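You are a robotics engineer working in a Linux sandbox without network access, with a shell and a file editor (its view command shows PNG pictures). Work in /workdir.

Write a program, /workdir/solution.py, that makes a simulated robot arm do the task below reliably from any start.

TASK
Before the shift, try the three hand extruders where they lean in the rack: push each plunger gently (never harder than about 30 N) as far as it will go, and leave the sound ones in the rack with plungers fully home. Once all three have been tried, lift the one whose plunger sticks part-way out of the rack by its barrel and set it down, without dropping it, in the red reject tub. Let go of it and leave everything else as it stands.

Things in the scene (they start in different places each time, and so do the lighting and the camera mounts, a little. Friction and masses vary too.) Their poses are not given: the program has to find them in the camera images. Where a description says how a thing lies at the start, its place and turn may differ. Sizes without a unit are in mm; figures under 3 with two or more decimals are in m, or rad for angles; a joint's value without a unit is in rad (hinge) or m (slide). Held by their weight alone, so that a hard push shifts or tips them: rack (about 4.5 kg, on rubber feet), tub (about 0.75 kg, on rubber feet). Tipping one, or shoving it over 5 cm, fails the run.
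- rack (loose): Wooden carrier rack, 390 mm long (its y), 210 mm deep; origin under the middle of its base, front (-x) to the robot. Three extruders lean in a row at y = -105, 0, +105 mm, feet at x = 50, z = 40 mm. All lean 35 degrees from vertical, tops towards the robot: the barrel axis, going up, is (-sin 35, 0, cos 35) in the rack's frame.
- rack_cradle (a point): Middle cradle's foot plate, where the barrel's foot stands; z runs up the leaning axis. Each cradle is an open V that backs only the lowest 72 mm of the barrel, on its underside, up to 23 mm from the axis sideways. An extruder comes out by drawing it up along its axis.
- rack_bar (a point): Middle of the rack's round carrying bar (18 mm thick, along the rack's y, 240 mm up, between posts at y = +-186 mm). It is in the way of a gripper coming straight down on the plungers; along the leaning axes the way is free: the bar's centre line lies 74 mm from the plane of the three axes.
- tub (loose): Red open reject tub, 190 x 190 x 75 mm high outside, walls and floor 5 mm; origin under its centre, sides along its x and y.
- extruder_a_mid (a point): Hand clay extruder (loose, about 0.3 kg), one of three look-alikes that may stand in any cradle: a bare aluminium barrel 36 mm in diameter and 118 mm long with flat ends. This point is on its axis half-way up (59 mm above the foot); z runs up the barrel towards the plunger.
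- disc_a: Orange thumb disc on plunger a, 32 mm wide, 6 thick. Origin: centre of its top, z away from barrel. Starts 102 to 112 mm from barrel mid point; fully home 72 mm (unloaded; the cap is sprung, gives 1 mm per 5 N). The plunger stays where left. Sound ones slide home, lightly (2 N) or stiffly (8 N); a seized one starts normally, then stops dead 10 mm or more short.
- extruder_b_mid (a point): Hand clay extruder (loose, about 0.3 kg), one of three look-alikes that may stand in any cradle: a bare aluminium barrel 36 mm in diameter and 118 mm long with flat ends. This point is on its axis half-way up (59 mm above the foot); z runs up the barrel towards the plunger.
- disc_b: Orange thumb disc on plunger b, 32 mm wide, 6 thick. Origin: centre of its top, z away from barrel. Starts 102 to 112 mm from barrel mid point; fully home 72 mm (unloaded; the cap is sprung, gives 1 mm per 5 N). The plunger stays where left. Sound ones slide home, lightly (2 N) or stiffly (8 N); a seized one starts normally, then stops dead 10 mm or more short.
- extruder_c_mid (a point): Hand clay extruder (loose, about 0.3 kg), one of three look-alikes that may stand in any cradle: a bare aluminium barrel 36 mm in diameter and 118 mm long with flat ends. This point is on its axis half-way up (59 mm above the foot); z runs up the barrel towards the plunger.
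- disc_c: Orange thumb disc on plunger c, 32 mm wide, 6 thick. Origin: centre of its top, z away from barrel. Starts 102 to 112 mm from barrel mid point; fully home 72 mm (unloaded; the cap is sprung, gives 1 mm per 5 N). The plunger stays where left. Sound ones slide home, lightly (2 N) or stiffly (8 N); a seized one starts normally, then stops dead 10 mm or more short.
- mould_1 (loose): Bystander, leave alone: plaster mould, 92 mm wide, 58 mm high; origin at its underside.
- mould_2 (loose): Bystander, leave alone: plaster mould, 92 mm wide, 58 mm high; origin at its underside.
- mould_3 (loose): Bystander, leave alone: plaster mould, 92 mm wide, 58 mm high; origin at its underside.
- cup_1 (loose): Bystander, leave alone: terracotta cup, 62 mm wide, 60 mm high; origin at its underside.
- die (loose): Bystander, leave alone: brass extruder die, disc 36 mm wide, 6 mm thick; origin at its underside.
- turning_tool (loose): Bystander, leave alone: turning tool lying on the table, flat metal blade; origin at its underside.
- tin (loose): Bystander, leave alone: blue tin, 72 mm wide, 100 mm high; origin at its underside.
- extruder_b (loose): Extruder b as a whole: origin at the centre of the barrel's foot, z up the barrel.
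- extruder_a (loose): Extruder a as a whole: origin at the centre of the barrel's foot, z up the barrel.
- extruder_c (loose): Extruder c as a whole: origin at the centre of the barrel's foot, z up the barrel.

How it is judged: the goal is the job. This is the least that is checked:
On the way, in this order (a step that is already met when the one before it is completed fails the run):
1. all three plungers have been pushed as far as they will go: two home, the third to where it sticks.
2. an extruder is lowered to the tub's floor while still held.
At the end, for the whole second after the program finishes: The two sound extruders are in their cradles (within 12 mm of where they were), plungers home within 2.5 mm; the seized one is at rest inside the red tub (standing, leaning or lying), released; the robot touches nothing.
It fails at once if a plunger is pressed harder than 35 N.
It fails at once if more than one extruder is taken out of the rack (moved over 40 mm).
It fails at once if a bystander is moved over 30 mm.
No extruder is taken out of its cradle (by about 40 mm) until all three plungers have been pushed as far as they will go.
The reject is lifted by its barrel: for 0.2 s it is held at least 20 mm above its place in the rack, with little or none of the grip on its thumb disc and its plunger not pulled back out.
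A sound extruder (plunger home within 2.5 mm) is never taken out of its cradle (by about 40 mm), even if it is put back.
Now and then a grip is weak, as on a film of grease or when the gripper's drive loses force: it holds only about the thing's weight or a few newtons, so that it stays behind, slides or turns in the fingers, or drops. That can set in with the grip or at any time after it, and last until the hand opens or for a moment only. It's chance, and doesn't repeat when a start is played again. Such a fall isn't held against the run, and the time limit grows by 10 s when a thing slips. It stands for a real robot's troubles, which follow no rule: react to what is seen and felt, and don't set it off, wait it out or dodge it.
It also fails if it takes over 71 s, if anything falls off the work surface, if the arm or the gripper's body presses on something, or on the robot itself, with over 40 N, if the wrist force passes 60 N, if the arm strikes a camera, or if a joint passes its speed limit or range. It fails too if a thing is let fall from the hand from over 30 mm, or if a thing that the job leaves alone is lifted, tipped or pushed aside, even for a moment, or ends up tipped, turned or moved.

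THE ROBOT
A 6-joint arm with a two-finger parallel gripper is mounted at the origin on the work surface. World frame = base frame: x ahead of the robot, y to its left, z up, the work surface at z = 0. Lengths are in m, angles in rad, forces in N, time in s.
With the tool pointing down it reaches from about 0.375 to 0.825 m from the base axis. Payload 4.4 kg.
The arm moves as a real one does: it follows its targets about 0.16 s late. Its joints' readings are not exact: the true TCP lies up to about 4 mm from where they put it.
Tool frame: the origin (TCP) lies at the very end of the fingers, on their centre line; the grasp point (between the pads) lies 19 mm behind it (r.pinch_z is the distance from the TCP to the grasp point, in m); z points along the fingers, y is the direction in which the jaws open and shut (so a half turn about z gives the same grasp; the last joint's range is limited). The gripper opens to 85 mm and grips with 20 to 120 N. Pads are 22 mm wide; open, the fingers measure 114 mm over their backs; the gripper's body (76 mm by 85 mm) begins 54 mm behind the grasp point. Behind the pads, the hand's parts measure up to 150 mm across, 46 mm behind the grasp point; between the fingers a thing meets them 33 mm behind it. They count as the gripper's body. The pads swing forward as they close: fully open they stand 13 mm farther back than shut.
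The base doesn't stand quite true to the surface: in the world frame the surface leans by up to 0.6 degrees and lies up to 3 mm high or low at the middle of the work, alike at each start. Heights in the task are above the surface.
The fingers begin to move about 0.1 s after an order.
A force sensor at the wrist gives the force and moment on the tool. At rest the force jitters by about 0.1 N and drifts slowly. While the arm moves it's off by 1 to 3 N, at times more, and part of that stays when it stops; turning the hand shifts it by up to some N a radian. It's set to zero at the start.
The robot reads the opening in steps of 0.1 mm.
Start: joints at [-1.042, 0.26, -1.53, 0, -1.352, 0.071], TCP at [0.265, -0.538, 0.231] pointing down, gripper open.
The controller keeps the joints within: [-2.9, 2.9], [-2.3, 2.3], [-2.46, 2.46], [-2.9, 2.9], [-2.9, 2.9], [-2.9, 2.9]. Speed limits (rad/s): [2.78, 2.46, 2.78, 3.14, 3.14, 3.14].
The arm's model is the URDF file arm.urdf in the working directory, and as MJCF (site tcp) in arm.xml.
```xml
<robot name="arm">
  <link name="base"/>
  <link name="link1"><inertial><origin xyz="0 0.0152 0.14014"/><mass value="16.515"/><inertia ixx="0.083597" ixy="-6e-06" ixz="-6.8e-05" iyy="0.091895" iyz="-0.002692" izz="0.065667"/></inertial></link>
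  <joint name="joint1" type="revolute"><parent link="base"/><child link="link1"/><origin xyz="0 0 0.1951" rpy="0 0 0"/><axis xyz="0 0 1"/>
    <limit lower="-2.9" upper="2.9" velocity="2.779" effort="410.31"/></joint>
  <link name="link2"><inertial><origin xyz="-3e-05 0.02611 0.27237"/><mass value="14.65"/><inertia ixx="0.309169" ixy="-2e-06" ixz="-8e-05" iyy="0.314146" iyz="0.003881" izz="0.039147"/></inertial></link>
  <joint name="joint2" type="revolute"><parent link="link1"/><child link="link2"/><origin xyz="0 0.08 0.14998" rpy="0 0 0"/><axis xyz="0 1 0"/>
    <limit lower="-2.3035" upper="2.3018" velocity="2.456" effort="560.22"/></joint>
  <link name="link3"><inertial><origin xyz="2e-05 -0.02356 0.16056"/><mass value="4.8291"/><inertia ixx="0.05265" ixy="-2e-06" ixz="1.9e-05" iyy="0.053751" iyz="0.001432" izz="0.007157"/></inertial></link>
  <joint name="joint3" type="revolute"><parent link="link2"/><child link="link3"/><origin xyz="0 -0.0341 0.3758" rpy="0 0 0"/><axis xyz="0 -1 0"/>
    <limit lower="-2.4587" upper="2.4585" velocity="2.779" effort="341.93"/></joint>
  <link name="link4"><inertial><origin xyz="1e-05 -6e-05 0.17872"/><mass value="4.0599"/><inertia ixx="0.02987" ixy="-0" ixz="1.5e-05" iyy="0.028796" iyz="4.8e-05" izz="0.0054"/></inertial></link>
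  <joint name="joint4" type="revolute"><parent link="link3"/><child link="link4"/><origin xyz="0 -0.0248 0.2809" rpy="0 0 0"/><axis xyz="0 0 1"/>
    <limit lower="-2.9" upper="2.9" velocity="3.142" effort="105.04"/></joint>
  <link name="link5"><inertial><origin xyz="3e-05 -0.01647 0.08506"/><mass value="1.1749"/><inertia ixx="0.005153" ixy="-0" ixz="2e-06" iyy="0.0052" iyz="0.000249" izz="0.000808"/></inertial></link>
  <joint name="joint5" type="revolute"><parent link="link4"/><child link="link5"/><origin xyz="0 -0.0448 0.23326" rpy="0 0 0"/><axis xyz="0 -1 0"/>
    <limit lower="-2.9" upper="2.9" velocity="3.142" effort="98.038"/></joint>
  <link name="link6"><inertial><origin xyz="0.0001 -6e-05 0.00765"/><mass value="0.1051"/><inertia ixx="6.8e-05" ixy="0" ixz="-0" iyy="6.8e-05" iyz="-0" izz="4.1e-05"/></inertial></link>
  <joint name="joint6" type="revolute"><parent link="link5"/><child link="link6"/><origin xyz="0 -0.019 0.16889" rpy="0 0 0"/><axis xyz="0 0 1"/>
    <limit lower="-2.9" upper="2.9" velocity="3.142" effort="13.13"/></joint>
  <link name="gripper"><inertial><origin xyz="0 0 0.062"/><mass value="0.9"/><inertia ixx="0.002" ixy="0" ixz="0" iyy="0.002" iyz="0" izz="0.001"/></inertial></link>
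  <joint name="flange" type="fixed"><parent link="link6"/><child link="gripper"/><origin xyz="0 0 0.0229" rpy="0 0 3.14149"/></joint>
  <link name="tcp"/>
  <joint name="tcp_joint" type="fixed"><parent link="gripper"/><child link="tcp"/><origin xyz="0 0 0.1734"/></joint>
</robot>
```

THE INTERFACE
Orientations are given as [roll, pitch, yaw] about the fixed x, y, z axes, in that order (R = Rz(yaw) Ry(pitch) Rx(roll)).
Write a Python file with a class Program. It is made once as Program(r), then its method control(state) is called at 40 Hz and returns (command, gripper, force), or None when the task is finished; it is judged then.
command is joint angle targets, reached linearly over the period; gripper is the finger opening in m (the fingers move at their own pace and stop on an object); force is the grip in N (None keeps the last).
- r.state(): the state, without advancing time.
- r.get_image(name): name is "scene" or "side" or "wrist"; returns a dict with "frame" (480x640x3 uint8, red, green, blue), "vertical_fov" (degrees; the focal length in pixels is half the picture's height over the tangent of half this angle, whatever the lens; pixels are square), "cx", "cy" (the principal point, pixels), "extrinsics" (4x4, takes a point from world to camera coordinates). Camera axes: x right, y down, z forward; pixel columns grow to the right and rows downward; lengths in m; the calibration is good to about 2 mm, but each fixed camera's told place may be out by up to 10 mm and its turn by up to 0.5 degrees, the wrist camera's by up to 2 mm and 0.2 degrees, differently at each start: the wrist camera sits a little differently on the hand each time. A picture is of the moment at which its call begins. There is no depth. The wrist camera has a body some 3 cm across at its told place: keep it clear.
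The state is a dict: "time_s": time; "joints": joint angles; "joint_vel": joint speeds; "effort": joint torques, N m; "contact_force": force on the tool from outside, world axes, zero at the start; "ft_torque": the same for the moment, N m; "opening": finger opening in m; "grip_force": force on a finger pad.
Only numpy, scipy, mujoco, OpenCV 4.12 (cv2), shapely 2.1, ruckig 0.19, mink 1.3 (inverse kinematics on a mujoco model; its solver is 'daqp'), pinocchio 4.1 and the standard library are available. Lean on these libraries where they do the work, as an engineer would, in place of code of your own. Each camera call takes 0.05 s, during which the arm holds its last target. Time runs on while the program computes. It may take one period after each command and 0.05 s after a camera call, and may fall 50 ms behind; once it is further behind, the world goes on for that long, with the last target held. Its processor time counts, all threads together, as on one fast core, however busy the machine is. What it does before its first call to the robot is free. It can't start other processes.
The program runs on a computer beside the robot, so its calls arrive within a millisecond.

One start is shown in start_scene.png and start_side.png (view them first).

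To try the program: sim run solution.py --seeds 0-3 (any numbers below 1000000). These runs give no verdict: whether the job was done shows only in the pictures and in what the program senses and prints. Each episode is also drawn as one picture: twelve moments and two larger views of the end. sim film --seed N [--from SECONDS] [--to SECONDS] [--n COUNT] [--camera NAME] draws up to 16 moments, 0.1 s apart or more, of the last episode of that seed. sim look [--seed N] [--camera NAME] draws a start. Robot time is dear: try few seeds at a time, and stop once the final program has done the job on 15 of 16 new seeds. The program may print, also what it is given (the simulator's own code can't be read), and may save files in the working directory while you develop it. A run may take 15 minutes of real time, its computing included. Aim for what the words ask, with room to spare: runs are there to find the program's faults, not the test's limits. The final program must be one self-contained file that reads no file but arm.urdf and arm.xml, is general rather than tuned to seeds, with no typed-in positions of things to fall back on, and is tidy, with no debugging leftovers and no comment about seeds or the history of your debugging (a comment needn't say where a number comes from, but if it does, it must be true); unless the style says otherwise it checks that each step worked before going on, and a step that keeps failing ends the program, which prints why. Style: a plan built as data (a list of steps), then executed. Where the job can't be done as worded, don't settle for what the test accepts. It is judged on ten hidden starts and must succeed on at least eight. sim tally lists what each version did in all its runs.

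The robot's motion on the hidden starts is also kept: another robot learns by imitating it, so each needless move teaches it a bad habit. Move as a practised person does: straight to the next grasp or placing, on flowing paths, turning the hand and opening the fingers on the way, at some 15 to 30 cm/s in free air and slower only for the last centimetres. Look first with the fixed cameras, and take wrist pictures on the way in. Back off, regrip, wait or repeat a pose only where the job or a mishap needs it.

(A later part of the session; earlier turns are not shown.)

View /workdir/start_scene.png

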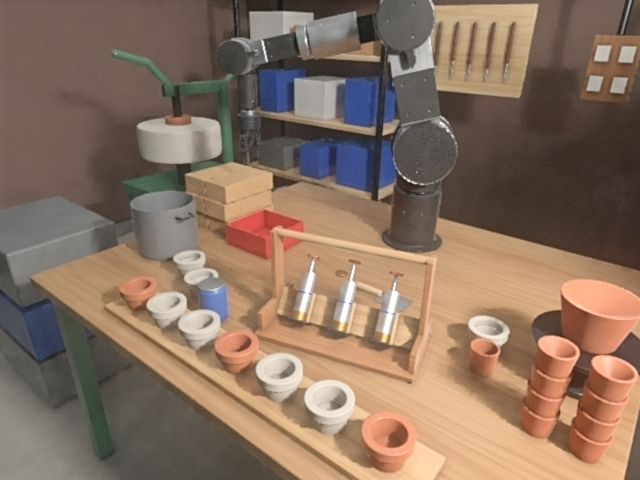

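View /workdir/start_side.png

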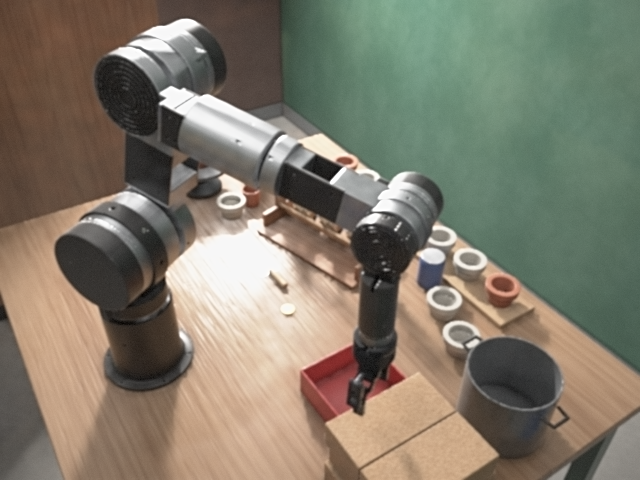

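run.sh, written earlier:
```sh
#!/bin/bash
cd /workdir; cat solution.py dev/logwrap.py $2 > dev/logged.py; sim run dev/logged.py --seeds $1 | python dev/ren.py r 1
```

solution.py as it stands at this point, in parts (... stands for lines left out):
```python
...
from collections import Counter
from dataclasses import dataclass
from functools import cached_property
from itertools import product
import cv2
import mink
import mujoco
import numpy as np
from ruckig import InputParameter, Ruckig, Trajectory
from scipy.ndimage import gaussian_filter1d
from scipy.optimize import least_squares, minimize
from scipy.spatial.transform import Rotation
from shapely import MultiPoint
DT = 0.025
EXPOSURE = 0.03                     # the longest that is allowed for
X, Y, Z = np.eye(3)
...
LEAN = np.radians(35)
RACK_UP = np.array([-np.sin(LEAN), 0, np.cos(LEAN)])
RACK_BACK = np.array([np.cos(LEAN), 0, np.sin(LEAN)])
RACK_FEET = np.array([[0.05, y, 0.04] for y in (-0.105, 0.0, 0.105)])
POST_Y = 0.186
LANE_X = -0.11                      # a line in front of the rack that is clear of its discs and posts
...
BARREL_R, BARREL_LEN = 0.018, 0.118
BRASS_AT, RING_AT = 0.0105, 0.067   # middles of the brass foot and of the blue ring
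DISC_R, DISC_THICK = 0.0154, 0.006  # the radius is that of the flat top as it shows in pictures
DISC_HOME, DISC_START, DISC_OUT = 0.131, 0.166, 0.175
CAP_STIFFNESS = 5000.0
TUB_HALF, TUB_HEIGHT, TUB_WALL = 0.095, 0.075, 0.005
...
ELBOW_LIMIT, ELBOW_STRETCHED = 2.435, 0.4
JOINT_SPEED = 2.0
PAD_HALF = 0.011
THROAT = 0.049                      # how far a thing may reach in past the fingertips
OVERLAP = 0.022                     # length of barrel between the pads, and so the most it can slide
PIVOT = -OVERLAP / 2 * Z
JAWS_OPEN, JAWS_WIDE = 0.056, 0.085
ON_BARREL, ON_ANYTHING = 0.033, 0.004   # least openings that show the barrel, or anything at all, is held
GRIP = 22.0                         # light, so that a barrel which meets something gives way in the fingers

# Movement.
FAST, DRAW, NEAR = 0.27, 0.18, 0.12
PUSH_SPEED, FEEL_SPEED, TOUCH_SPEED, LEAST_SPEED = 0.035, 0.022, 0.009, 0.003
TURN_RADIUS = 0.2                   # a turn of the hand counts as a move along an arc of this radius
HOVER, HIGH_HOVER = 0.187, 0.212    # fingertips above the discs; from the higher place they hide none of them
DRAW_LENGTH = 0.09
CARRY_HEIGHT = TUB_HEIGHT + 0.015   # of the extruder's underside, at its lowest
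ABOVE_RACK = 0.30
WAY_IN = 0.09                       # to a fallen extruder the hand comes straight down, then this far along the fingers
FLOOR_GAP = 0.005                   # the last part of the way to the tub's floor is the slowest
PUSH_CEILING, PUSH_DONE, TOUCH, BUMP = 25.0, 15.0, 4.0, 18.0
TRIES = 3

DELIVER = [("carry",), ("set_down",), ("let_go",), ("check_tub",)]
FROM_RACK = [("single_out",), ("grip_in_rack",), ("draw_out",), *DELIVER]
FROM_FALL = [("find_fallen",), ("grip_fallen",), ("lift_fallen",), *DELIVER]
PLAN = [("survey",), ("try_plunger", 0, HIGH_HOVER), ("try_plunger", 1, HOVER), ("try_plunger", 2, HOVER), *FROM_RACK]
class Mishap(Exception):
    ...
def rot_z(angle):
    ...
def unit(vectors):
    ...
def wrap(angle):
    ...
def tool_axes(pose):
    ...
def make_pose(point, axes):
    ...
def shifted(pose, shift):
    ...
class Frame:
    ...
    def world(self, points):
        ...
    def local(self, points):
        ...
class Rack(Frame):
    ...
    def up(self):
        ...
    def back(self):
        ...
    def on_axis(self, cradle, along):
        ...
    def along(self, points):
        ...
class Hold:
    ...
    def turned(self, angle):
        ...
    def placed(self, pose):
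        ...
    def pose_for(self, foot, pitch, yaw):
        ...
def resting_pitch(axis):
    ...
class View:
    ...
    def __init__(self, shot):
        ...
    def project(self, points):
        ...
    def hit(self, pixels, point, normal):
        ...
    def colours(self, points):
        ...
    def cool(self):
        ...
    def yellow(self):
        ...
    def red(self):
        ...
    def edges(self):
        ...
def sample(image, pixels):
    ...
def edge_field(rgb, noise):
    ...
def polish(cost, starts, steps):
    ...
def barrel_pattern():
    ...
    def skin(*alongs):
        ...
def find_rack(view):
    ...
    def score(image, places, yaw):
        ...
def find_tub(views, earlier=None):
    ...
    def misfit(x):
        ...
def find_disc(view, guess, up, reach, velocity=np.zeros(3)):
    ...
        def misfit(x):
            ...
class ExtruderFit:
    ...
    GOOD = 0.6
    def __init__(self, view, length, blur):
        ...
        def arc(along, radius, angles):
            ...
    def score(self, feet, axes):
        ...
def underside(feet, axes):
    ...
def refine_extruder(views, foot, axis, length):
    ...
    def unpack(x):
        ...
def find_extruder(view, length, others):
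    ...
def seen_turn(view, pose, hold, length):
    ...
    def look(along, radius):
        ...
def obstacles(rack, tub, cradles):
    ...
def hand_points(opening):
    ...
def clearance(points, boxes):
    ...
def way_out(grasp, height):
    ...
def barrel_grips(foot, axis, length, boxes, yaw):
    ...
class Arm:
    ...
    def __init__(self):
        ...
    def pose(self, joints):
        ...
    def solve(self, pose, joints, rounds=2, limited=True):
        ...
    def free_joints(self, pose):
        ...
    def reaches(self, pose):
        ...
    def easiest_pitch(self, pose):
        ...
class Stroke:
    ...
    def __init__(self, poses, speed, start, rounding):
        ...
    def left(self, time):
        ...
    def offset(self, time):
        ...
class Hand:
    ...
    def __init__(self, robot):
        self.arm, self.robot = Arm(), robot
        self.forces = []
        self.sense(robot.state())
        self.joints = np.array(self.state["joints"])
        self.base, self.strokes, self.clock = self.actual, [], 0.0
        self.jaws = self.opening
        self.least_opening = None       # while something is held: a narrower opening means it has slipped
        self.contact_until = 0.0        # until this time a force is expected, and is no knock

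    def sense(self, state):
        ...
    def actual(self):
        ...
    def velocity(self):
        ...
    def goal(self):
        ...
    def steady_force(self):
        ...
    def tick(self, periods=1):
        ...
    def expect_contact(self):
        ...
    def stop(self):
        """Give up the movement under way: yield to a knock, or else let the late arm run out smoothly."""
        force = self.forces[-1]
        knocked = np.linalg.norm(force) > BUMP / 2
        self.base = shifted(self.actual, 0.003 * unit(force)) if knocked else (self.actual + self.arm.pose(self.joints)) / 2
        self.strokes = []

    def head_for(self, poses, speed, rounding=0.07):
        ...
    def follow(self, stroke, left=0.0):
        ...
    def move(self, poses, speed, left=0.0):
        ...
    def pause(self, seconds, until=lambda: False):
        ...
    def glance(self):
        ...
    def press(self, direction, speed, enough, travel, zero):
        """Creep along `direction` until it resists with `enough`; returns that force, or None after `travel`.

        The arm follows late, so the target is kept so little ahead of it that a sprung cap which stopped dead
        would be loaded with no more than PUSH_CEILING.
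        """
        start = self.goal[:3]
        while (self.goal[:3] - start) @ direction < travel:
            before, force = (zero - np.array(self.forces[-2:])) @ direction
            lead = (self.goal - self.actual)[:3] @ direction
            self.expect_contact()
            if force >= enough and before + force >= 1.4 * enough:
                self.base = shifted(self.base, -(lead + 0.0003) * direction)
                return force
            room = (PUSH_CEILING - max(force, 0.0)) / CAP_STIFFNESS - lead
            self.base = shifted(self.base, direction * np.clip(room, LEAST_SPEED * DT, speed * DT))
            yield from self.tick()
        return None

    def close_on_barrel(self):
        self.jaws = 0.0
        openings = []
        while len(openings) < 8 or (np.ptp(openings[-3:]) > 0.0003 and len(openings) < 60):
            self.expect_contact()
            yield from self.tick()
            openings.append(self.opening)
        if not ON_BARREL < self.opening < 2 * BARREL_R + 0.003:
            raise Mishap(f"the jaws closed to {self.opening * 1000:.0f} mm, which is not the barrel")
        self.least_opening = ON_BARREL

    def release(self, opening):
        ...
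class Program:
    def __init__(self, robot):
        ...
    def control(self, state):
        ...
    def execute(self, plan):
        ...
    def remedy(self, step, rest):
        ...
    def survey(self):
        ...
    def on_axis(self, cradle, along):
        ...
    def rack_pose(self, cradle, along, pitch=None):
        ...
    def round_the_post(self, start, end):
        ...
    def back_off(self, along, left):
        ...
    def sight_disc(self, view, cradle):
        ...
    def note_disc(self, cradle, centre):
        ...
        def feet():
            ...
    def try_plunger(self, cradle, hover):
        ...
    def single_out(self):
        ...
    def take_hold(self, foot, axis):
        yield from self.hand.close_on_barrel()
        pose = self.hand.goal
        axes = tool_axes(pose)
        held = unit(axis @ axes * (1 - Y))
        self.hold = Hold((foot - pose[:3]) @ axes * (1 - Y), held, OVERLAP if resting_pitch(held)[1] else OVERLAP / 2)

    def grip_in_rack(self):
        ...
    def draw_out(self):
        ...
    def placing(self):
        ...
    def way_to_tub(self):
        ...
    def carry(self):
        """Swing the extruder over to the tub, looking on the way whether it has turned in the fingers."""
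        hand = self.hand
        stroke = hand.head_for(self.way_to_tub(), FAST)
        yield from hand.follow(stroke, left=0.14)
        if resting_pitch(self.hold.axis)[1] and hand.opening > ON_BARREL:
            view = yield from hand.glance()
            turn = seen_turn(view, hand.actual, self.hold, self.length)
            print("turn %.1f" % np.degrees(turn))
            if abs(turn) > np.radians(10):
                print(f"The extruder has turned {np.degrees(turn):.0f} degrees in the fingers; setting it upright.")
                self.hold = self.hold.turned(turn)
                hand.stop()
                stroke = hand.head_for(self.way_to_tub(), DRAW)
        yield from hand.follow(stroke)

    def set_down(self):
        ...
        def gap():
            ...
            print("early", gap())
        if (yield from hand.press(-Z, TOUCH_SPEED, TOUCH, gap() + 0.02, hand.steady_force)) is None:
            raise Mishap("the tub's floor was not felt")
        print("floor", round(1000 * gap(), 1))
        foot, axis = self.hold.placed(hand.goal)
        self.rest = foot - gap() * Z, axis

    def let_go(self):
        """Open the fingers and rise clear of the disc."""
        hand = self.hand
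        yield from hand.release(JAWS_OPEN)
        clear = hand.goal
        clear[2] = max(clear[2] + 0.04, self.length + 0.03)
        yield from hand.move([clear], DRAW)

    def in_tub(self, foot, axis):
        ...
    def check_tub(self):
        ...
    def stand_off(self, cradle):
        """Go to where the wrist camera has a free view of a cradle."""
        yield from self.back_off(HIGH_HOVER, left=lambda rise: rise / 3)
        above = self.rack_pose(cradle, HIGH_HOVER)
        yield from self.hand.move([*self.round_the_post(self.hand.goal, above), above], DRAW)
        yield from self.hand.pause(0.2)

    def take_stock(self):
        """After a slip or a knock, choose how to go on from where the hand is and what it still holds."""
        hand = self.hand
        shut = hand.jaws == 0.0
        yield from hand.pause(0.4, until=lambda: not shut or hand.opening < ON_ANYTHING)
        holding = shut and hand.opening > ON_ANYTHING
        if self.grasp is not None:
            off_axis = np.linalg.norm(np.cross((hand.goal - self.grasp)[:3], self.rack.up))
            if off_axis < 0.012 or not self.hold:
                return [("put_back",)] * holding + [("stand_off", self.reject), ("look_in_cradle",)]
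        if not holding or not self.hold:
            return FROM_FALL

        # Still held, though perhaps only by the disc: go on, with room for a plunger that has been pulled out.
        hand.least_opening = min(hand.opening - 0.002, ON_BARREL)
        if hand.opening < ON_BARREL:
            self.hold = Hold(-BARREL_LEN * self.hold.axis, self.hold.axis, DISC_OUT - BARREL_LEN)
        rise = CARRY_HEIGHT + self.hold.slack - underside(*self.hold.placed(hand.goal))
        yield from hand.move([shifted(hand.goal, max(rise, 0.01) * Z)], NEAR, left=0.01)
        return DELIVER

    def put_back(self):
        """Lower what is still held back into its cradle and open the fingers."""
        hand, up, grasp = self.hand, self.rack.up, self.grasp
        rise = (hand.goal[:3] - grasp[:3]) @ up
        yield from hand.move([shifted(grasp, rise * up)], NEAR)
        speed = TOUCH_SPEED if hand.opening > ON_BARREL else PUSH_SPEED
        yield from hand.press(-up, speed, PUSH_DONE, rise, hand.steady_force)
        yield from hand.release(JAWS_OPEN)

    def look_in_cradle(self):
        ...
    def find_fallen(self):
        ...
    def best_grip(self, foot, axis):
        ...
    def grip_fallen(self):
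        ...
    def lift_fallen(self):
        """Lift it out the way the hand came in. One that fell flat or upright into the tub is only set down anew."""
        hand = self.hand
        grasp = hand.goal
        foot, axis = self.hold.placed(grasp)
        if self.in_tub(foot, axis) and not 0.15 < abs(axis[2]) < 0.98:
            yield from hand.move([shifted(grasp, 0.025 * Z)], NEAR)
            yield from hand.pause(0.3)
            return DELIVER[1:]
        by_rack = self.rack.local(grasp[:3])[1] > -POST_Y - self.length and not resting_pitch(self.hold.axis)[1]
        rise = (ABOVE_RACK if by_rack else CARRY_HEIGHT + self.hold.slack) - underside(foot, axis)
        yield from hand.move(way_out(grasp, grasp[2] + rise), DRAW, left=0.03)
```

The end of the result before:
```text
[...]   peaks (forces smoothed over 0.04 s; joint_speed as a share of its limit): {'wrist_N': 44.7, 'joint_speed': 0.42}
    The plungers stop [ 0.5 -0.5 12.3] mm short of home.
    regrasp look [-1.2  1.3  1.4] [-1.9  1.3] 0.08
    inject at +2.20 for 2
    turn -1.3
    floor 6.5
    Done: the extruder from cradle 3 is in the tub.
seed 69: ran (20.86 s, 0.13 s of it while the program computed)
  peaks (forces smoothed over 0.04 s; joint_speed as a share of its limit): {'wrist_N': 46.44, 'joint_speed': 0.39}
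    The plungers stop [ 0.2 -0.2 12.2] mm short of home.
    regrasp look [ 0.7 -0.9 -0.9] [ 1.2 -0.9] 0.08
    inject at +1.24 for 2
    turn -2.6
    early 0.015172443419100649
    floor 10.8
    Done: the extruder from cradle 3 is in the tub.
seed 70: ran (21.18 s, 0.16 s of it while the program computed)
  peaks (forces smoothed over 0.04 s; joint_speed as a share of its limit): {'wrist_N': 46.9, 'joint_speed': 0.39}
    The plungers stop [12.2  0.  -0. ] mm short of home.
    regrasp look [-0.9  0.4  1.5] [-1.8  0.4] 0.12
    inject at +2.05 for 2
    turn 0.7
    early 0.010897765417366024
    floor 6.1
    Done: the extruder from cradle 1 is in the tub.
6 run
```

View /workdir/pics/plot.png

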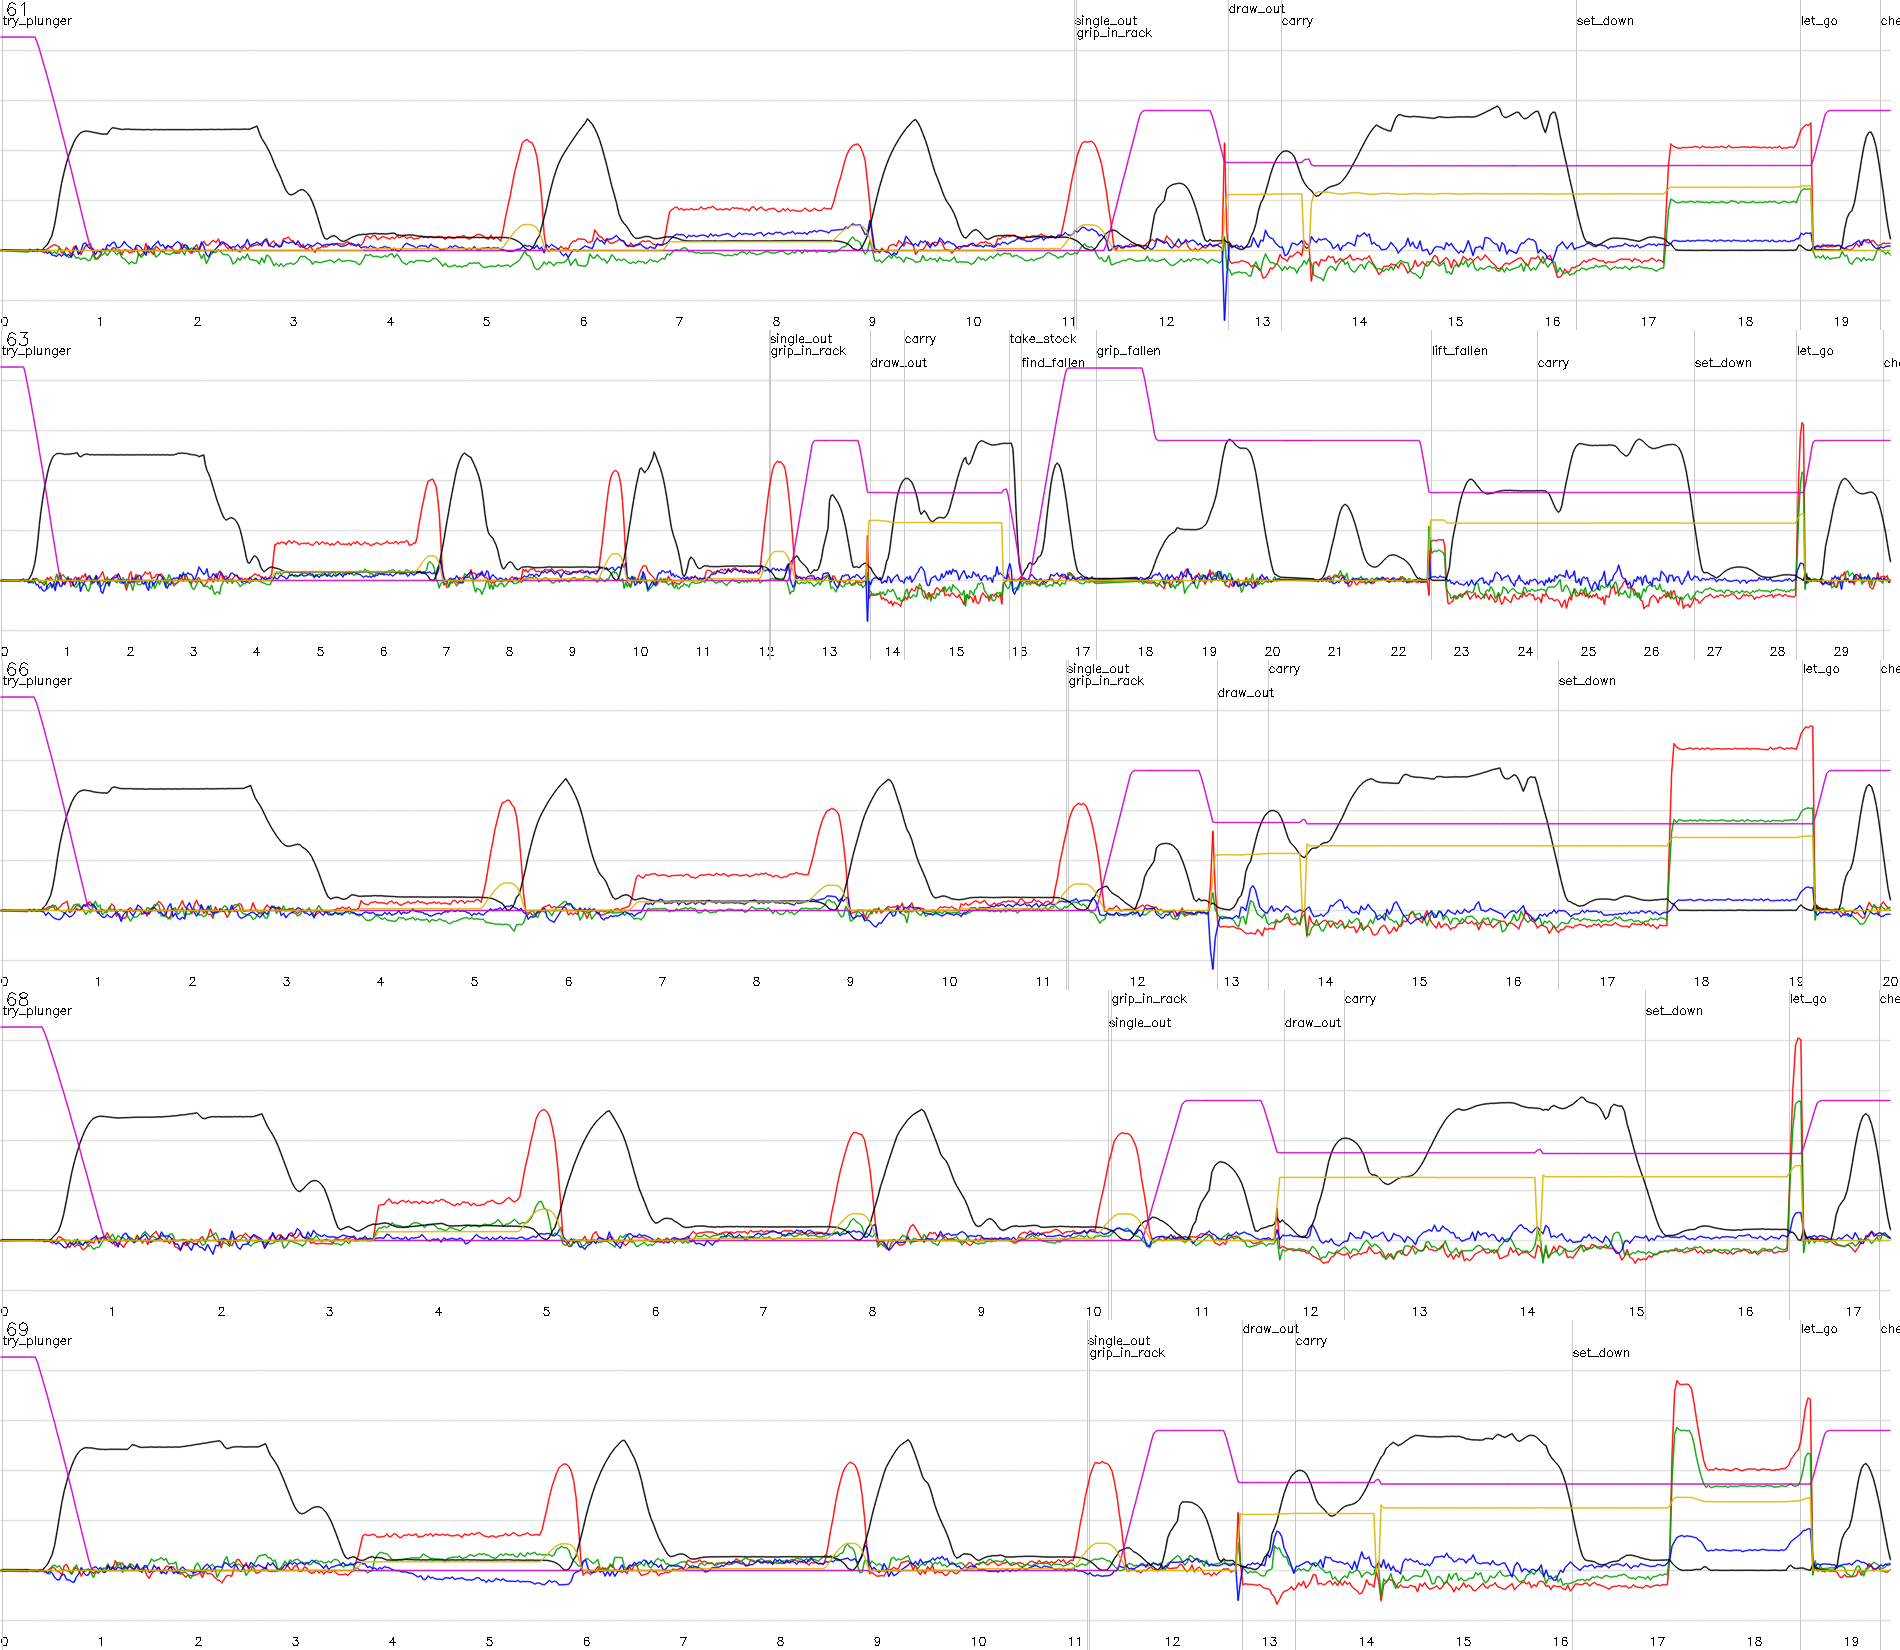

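```bash
cd /workdir; cat > dev/t16.py <<'E'
import sys,pickle; sys.path.insert(0,'.')
from solution import *
np.set_printoptions(precision=2,suppress=True,linewidth=200)
arm=Arm()
for s,a,b in((66,17.55,19.2),(68,16.3,16.7)):
  L=pickle.load(open('data/r_%d.pkl'%s,'rb'))['log'][:-1]
  for i,l in enumerate(L):
    t=l[0]['time_s']
    if a<t<b and (t<a+.5 or i%4==0): print('%.3f cmd %.2f act %.2f'%(t,arm.pose(l[1][0])[2]*1000,arm.pose(l[0]['joints'])[2]*1000),l[0]['contact_force'],(l[1][0]-l[0]['joints'])*1000,l[0]['effort'][1:3])
E
python dev/t16.py
```

```text
17.558 cmd 108.72 act 112.71 [ 0.23 -0.63 -3.43] [ 0.18  4.3  -2.63 -0.12  6.72  0.96] [-33.14   8.22]
17.583 cmd 108.17 act 112.19 [ 0.54 -0.28 -3.71] [ 0.18  4.31 -2.69 -0.13  6.71  1.  ] [-33.24   7.91]
17.608 cmd 107.62 act 111.66 [ 0.63 -0.5  -4.04] [ 0.18  4.32 -2.72 -0.12  6.71  1.04] [-33.38   7.76]
17.633 cmd 107.07 act 111.11 [ 0.53 -0.83 -3.24] [ 0.19  4.32 -2.74 -0.12  6.7   1.08] [-33.62   7.82]
17.658 cmd 106.52 act 110.55 [ 0.58 -0.48 -3.38] [ 0.19  4.3  -2.74 -0.12  6.7   1.13] [-33.83   7.79]
17.683 cmd 105.97 act 109.99 [ 0.4  -0.33 -3.46] [ 0.18  4.29 -2.74 -0.11  6.7   1.16] [-34.08   7.77]
17.708 cmd 105.42 act 109.41 [ 0.22 -0.39 -3.61] [ 0.19  4.26 -2.71 -0.11  6.71  1.21] [-34.36   7.85]
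17.733 cmd 113.25 act 108.95 [-1.01 -0.31 14.54] [ 0.2  -4.67  2.82  0.32 -7.72  0.63] [-33.94   7.31]
17.758 cmd 113.25 act 108.69 [-2.92 -0.05 31.49] [ 0.2  -5.09  2.91  1.03 -8.09  0.63] [-31.83   4.15]
17.783 cmd 113.25 act 108.57 [-4.4   0.7  37.77] [ 0.2  -5.4   2.88  1.86 -8.12  0.63] [-44.36   7.45]
17.808 cmd 113.25 act 108.55 [-4.54  1.17 36.85] [ 0.2  -5.47  2.88  2.3  -8.11  0.64] [-53.66  11.82]
17.833 cmd 113.25 act 108.56 [-4.02  1.55 36.91] [ 0.19 -5.47  2.88  2.35 -8.11  0.63] [-62.9   14.92]
17.858 cmd 113.25 act 108.56 [-3.94  1.5  36.75] [ 0.2  -5.46  2.88  2.35 -8.11  0.64] [-68.77  17.25]
17.883 cmd 113.25 act 108.56 [-4.03  1.5  36.6 ] [ 0.2  -5.47  2.88  2.34 -8.11  0.64] [-72.52  18.86]
17.908 cmd 113.25 act 108.56 [-4.09  1.51 36.73] [ 0.19 -5.46  2.88  2.35 -8.1   0.64] [-74.91  19.98]
17.933 cmd 113.25 act 108.56 [-4.17  1.55 36.81] [ 0.2  -5.46  2.88  2.34 -8.12  0.63] [-76.46  20.8 ]
17.958 cmd 113.25 act 108.57 [-4.08  1.68 36.99] [ 0.19 -5.46  2.88  2.34 -8.11  0.63] [-77.45  21.5 ]
17.983 cmd 113.25 act 108.57 [-4.05  1.45 36.72] [ 0.2  -5.46  2.88  2.35 -8.11  0.63] [-78.08  21.98]
18.008 cmd 113.25 act 108.56 [-4.04  1.43 36.87] [ 0.2  -5.46  2.88  2.34 -8.11  0.62] [-78.54  22.34]
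18.033 cmd 113.25 act 108.56 [-4.23  1.55 36.82] [ 0.19 -5.46  2.88  2.35 -8.11  0.63] [-78.92  22.63]
18.083 cmd 113.25 act 108.57 [-4.12  1.57 36.89] [ 0.2  -5.46  2.88  2.35 -8.12  0.63] [-79.17  23.  ]
18.183 cmd 113.25 act 108.56 [-3.93  1.46 36.66] [ 0.19 -5.47  2.88  2.35 -8.12  0.64] [-79.3   23.32]
18.283 cmd 112.58 act 108.57 [-3.95  1.6  36.82] [ 0.2  -4.75  2.41  2.33 -6.95  0.68] [-78.73  23.18]
18.383 cmd 111.68 act 108.56 [-4.13  1.64 36.72] [ 0.2  -3.8   1.8   2.3  -5.38  0.75] [-73.09  21.27]
18.483 cmd 110.78 act 108.57 [-4.13  1.57 36.76] [ 0.2  -2.83  1.18  2.28 -3.8   0.82] [-65.85  18.64]
18.583 cmd 109.88 act 108.57 [-4.01  1.56 36.77] [ 0.19 -1.88  0.57  2.27 -2.23  0.89] [-58.24  15.75]
18.683 cmd 108.98 act 108.57 [-4.1   1.52 36.74] [ 0.2  -0.91 -0.03  2.23 -0.67  0.95] [-50.58  12.74]
18.783 cmd 108.08 act 108.57 [-4.01  1.71 36.6 ] [ 0.2   0.05 -0.63  2.21  0.9   1.02] [-42.94   9.85]
18.883 cmd 107.18 act 108.56 [-4.15  1.49 36.85] [ 0.19  1.02 -1.21  2.19  2.46  1.09] [-35.15   6.95]
18.983 cmd 106.28 act 108.56 [-4.12  1.63 36.92] [ 0.2   1.98 -1.81  2.17  4.03  1.16] [-27.39   3.97]
19.083 cmd 105.38 act 108.57 [-3.98  1.55 36.73] [ 0.2   2.98 -2.41  2.13  5.59  1.22] [-19.58   1.12]
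19.183 cmd 108.85 act 108.56 [-4.98  3.93 41.77] [ 0.18 -0.76 -0.13  2.21 -2.35  0.98] [-12.62  -1.5 ]
16.308 cmd 107.39 act 111.22 [-0.56  0.91 -2.68] [ 0.09  4.29 -2.58  0.02  6.93 -0.01] [-29.1    7.95]
16.333 cmd 106.84 act 110.66 [ 0.19  0.5  -3.01] [ 0.09  4.3  -2.56  0.01  6.92 -0.01] [-29.16   7.96]
16.358 cmd 106.29 act 110.10 [ 0.4   0.42 -2.69] [ 0.1   4.31 -2.54  0.01  6.93 -0.  ] [-29.11   7.96]
16.383 cmd 105.74 act 109.56 [ 0.02  0.32 -2.7 ] [ 0.09  4.31 -2.54  0.01  6.92  0.  ] [-29.19   7.99]
16.408 cmd 105.19 act 109.01 [ 0.    1.05 -2.87] [ 0.09  4.32 -2.53  0.01  6.92 -0.  ] [-29.18   7.9 ]
16.433 cmd 104.64 act 108.46 [-0.12  0.93 -2.89] [ 0.1   4.33 -2.52  0.    6.92 -0.01] [-29.13   7.78]
16.458 cmd 104.09 act 107.91 [ 0.13  0.69 -2.49] [ 0.11  4.35 -2.51  0.01  6.91 -0.  ] [-29.12   7.84]
16.483 cmd 107.83 act 107.53 [ 1.72  1.55 17.68] [ 0.08 -0.42  0.1   0.05 -0.86 -0.  ] [-28.27   6.57]
16.508 cmd 107.83 act 107.31 [ 1.83  4.15 37.32] [ 0.07 -0.82  0.06  0.06 -1.99  0.03] [-24.26   2.66]
16.533 cmd 107.83 act 107.19 [ 0.78  5.39 47.57] [ 0.06 -1.07 -0.01  0.08 -2.7   0.06] [-27.38   3.8 ]
16.558 cmd 107.83 act 107.16 [ 0.46  5.55 49.13] [ 0.07 -1.13 -0.01  0.09 -2.75  0.07] [-28.93   5.38]
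16.583 cmd 107.83 act 107.16 [ 0.64  5.55 48.9 ] [ 0.07 -1.12 -0.01  0.09 -2.75  0.06] [-32.94   6.38]
16.608 cmd 107.83 act 106.73 [-1.6   2.08 -1.58] [ 0.09 -1.47  0.44 -0.   -2.74  0.06] [-35.42   7.22]
16.633 cmd 107.86 act 106.85 [0.31 0.32 1.17] [ 0.09 -1.36  0.39  0.04 -2.83  0.06] [-37.23   9.23]
16.658 cmd 108.00 act 106.73 [-0.34  0.78 -0.47] [ 0.1  -1.63  0.59  0.01 -3.07  0.05] [-38.21   8.69]
16.683 cmd 108.40 act 106.80 [0.17 0.78 0.65] [ 0.08 -2.01  0.79  0.02 -3.8   0.06] [-38.91   8.95]
```

```bash
cd /workdir; python - <<'E'
s=open('solution.py').read()
def rep(a,b):
    global s
    assert s.count(a)==1,a
    s=s.replace(a,b)
a=s.index("        yield from hand.follow(stroke)\n\n    def set_down");b=s.index("    def let_go(self)")
s=s[:a]+'''        yield from hand.follow(stroke, left=0.03)

        # A barrel that has slid far towards the fingertips changes the opening; if that is as it was, go on lower.
        if abs(hand.opening - hand.gripped_at) < 0.00025 and self.hold.slack > SMALL_SLIDE:
            yield from hand.move([shifted(hand.goal, (SMALL_SLIDE - self.hold.slack) * Z)], NEAR)
        print("dopen %.1f" % (1000 * (hand.opening - hand.gripped_at)))
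        yield from hand.follow(stroke)

    def set_down(self):
        """Feel for the tub's floor."""
        hand = self.hand

        def gap():
            return underside(*self.hold.placed(hand.goal)) - self.rack.origin[2] - TUB_WALL

        if (yield from hand.press(-Z, self.feeling_speed(), TOUCH, gap() + 0.02, hand.steady_force)) is None:
            raise Mishap("the tub's floor was not felt")
        print("floor", round(1000 * gap(), 1))
        foot, axis = self.hold.placed(hand.goal)
        self.rest = foot - gap() * Z, axis

    def feeling_speed(self):
        """Held by the sprung disc the extruder meets things softly, held across the barrel hardest."""
        if self.hand.opening < ON_BARREL:
            return PUSH_SPEED
        return TOUCH_SPEED if resting_pitch(self.hold.axis)[1] else 0.6 * TOUCH_SPEED

'''+s[b:]
rep("PUSH_SPEED, FEEL_SPEED, TOUCH_SPEED, LEAST_SPEED = 0.035, 0.022, 0.009, 0.003","PUSH_SPEED, TOUCH_SPEED, LEAST_SPEED = 0.035, 0.012, 0.003")
rep("FLOOR_GAP = 0.005                   # the last part of the way to the tub's floor is the slowest\n","")
rep("PIVOT = ","SMALL_SLIDE = 0.009                 # a slide that may leave the opening unchanged\nPIVOT = ")
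rep("else OVERLAP / 2)","else SMALL_SLIDE)")
rep('''        speed = TOUCH_SPEED if hand.opening > ON_BARREL else PUSH_SPEED
        yield from hand.press(-up, speed, PUSH_DONE''','''        yield from hand.press(-up, self.feeling_speed(), PUSH_DONE''')
rep("        self.least_opening = ON_BARREL\n","        self.gripped_at, self.least_opening = self.opening, ON_BARREL\n")
rep("        self.least_opening = None       # while","        self.gripped_at = None          # the opening at which the jaws last closed on the barrel\n        self.least_opening = None       # while")
rep('''        knocked = np.linalg.norm(force) > BUMP / 2
        self.base = shifted(self.actual, 0.003 * unit(force)) if knocked else (self.actual + self.arm.pose(self.joints)) / 2
''','''        if np.linalg.norm(force) > BUMP / 2:
            self.base = shifted(self.actual, 0.01 * unit(force))
        else:
            self.base = (self.actual + self.arm.pose(self.joints)) / 2
''')
rep("shifted(self.base, -(lead + 0.0003) * direction)","shifted(self.base, -lead * direction)")
rep('''            yield from hand.move([shifted(grasp, 0.025 * Z)], NEAR)
            yield from hand.pause(0.3)
''','''            yield from hand.move([shifted(grasp, 0.025 * Z)], NEAR)
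            yield from hand.move([shifted(grasp, SMALL_SLIDE * Z)], NEAR)
''')
rep('''if off_axis < 0.012 or not self.hold:
                return [("put_back",)] * holding +''','''if off_axis < 0.015 or not self.hold:
                return [("put_back",)] * (holding and self.hold is not None) +''')
rep('''        yield from self.back_off(HIGH_HOVER, left=lambda rise: rise / 3)
''','''        if self.hand.opening > ON_ANYTHING:
            yield from self.hand.release(JAWS_OPEN)
        if self.discs:
            yield from self.back_off(HIGH_HOVER, left=lambda rise: rise / 3)
''')
open('solution.py','w').write(s)
E
cat > dev/mix.py <<'E'

_P2=Program
class Program(_P2):
    """dev only: chosen faults by run, made by loosening the jaws"""
    def hook(s,st,c):
        if s.step=='draw_out' and not hasattr(s,'_t0'):
            g=np.random.default_rng(int(s.tub.origin[0]*1e6));s._mode=MODES[int(g.integers(len(MODES)))];s._t0=st['time_s'];s._g=g;s._n=0;s._u=g.uniform();print('mode',s._mode)
        if not hasattr(s,'_t0'): return c
        t=st['time_s']-s._t0
        if s._mode=='behind':      # jaws just off the barrel until they have passed its top, then they catch the disc
            if t<.38+.12*s._u: return c[0],.0375,c[2]
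        if s._mode=='late':        # let go during the lowering
            if s._n==0 and s.step=='carry' and s.hand.actual[2]<.185+.02*s._u and s.rack.local(s.hand.actual[:3])[1]<-.25: s._n=1
            if 0<s._n<8: s._n+=1; return c[0],.04,c[2]
        if s._mode=='creep':       # several small slides, until only the disc is held
            if t>.9+s._u and s._n<40 and st['opening']>.033:
                s._n+=1
                if s._n%7<2: return c[0],.0365,c[2]
        return c
MODES=['behind','late','creep']
E
dev/run.sh 80-88 dev/mix.py | grep -v -E "drawn|printed|regrasp"
```

```text
seed 80: stopped at 71.00 s: out of time (71.0 s, 0.16 s of it while the program computed)
  peaks (forces smoothed over 0.04 s; joint_speed as a share of its limit): {'wrist_N': 22.73, 'joint_speed': 0.27}
    The plungers stop [-0.3 12.4  0.3] mm short of home.
    mode behind
    14.5 s, carry: the extruder slipped from the fingers
seed 81: ran (21.15 s, 0.15 s of it while the program computed)
  peaks (forces smoothed over 0.04 s; joint_speed as a share of its limit): {'wrist_N': 22.15, 'joint_speed': 0.41}
    The plungers stop [-0.1 12.1  0.1] mm short of home.
    mode creep
    turn -1.3
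    16.2 s, carry: the extruder slipped from the fingers
    dopen -5.0
    floor 46.8
    Done: the extruder from cradle 2 is in the tub.
seed 82: ran (22.8 s, 0.17 s of it while the program computed)
  peaks (forces smoothed over 0.04 s; joint_speed as a share of its limit): {'wrist_N': 26.19, 'joint_speed': 0.47}
    The plungers stop [ 0.9 -0.9  9.8] mm short of home.
    mode behind
    12.2 s, carry: the extruder slipped from the fingers
    The plungers stop [ 1.2 -1.2  9.7] mm short of home.
    turn 1.4
    dopen 0.0
    floor 1.1
    Done: the extruder from cradle 3 is in the tub.
seed 83: ran (23.35 s, 0.15 s of it while the program computed)
  peaks (forces smoothed over 0.04 s; joint_speed as a share of its limit): {'wrist_N': 46.52, 'joint_speed': 0.41}
    The plungers stop [-0.1  0.1 11.5] mm short of home.
    mode late
    turn 0.7
    dopen -4.5
    17.0 s, set_down: the extruder slipped from the fingers
    17.6 s, take_stock: the hand ran into something (33 N)
    dopen -4.6
    floor 33.9
    Done: the extruder from cradle 3 is in the tub.
seed 84: stopped at 16.45 s: the force at the wrist passed 60 N (16.45 s, 0.14 s of it while the program computed)
  peaks (forces smoothed over 0.04 s; joint_speed as a share of its limit): {'wrist_N': 67.65, 'joint_speed': 0.45}
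    The plungers stop [12.2  0.3 -0.3] mm short of home.
    mode late
    turn 0.0
    16.4 s, carry: the hand ran into something (30 N)
seed 85: ran (24.51 s, 0.96 s of it while the program computed)
  peaks (forces smoothed over 0.04 s; joint_speed as a share of its limit): {'wrist_N': 26.43, 'joint_speed': 0.43}
    The plungers stop [ 1.  11.3 -1. ] mm short of home.
    mode creep
    14.6 s, carry: the extruder slipped from the fingers
    fallen (array([ 0.37735851, -0.12162794,  0.00954573]), array([0., 0., 1.]))
    grasp [ 0.37818453 -0.12326019  0.11334007  0.          0.         -0.3150814 ] 0.056
    turn -6.1
    dopen -0.2
    floor 12.0
    Done: the extruder from cradle 2 is in the tub.
seed 86: ran (26.17 s, 0.15 s of it while the program computed)
  peaks (forces smoothed over 0.04 s; joint_speed as a share of its limit): {'wrist_N': 24.71, 'joint_speed': 0.41}
    6.7 s, try_plunger: no thumb disc seen in cradle 2
    The plungers stop [-0.1 11.9  0.1] mm short of home.
    mode behind
    15.3 s, carry: the extruder slipped from the fingers
    The plungers stop [-0.1 12.   0.1] mm short of home.
    turn 0.3
    dopen 0.0
    floor -1.3
    Done: the extruder from cradle 2 is in the tub.
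seed 87: ran (31.85 s, 1.48 s of it while the program computed)
  peaks (forces smoothed over 0.04 s; joint_speed as a share of its limit): {'wrist_N': 31.66, 'joint_speed': 0.4}
    The plungers stop [ 0.8 11.7 -0.8] mm short of home.
    mode creep
    15.7 s, carry: the extruder slipped from the fingers
    fallen (array([ 0.35144164, -0.0448804 ,  0.01579229]), array([-0.29486019,  0.89499637,  0.33472222]))
    two views 0.6915194126336703 [ 0.35677298 -0.04952835  0.02043999] [-0.39627151  0.91779999 -0.02474007]
    grasp [ 0.33129157  0.00687712  0.01504359 -0.26179939 -0.0247426  -1.16321185] 0.056
    dopen 0.0
    floor 2.6
    Done: the extruder from cradle 2 is in the tub.
seed 88: ran (45.49 s, 2.52 s of it while the program computed)
  peaks (forces smoothed over 0.04 s; joint_speed as a share of its limit): {'wrist_N': 21.61, 'joint_speed': 0.44}
    The plungers stop [-0.6 12.1  0.6] mm short of home.
    mode creep
    16.0 s, carry: the extruder slipped from the fingers
    dopen -4.8
    floor 43.4
    20.4 s, check_tub: the extruder is not seen where it was set down
    fallen (array([ 0.54921471, -0.36116429,  0.02851422]), array([0., 0., 1.]))
    grasp [ 0.55066572 -0.36173914  0.13207085  0.          0.         -0.57951883] 0.056
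    25.8 s, grip_fallen: the jaws closed to 30 mm, which is not the barrel
    fallen (array([ 0.54977857, -0.36108497,  0.0292312 ]), array([0., 0., 1.]))
    grasp [ 0.55080523 -0.36152333  0.13199604  0.          0.         -0.57498111] 0.056
    32.5 s, grip_fallen: the jaws closed to 30 mm, which is not the barrel
    fallen (array([0.54812616, 0.29218076, 0.00358691]), array([0., 0., 1.]))
    grasp [ 5.50631077e-01  2.93591419e-01  1.10395848e-01  1.53654867e-13
     -5.23598776e-01  5.18991445e-01] 0.056
    44.2 s, grip_fallen: the jaws closed to 30 mm, which is not the barrel
    Giving up: grip_fallen has failed 3 times.
9 run
```

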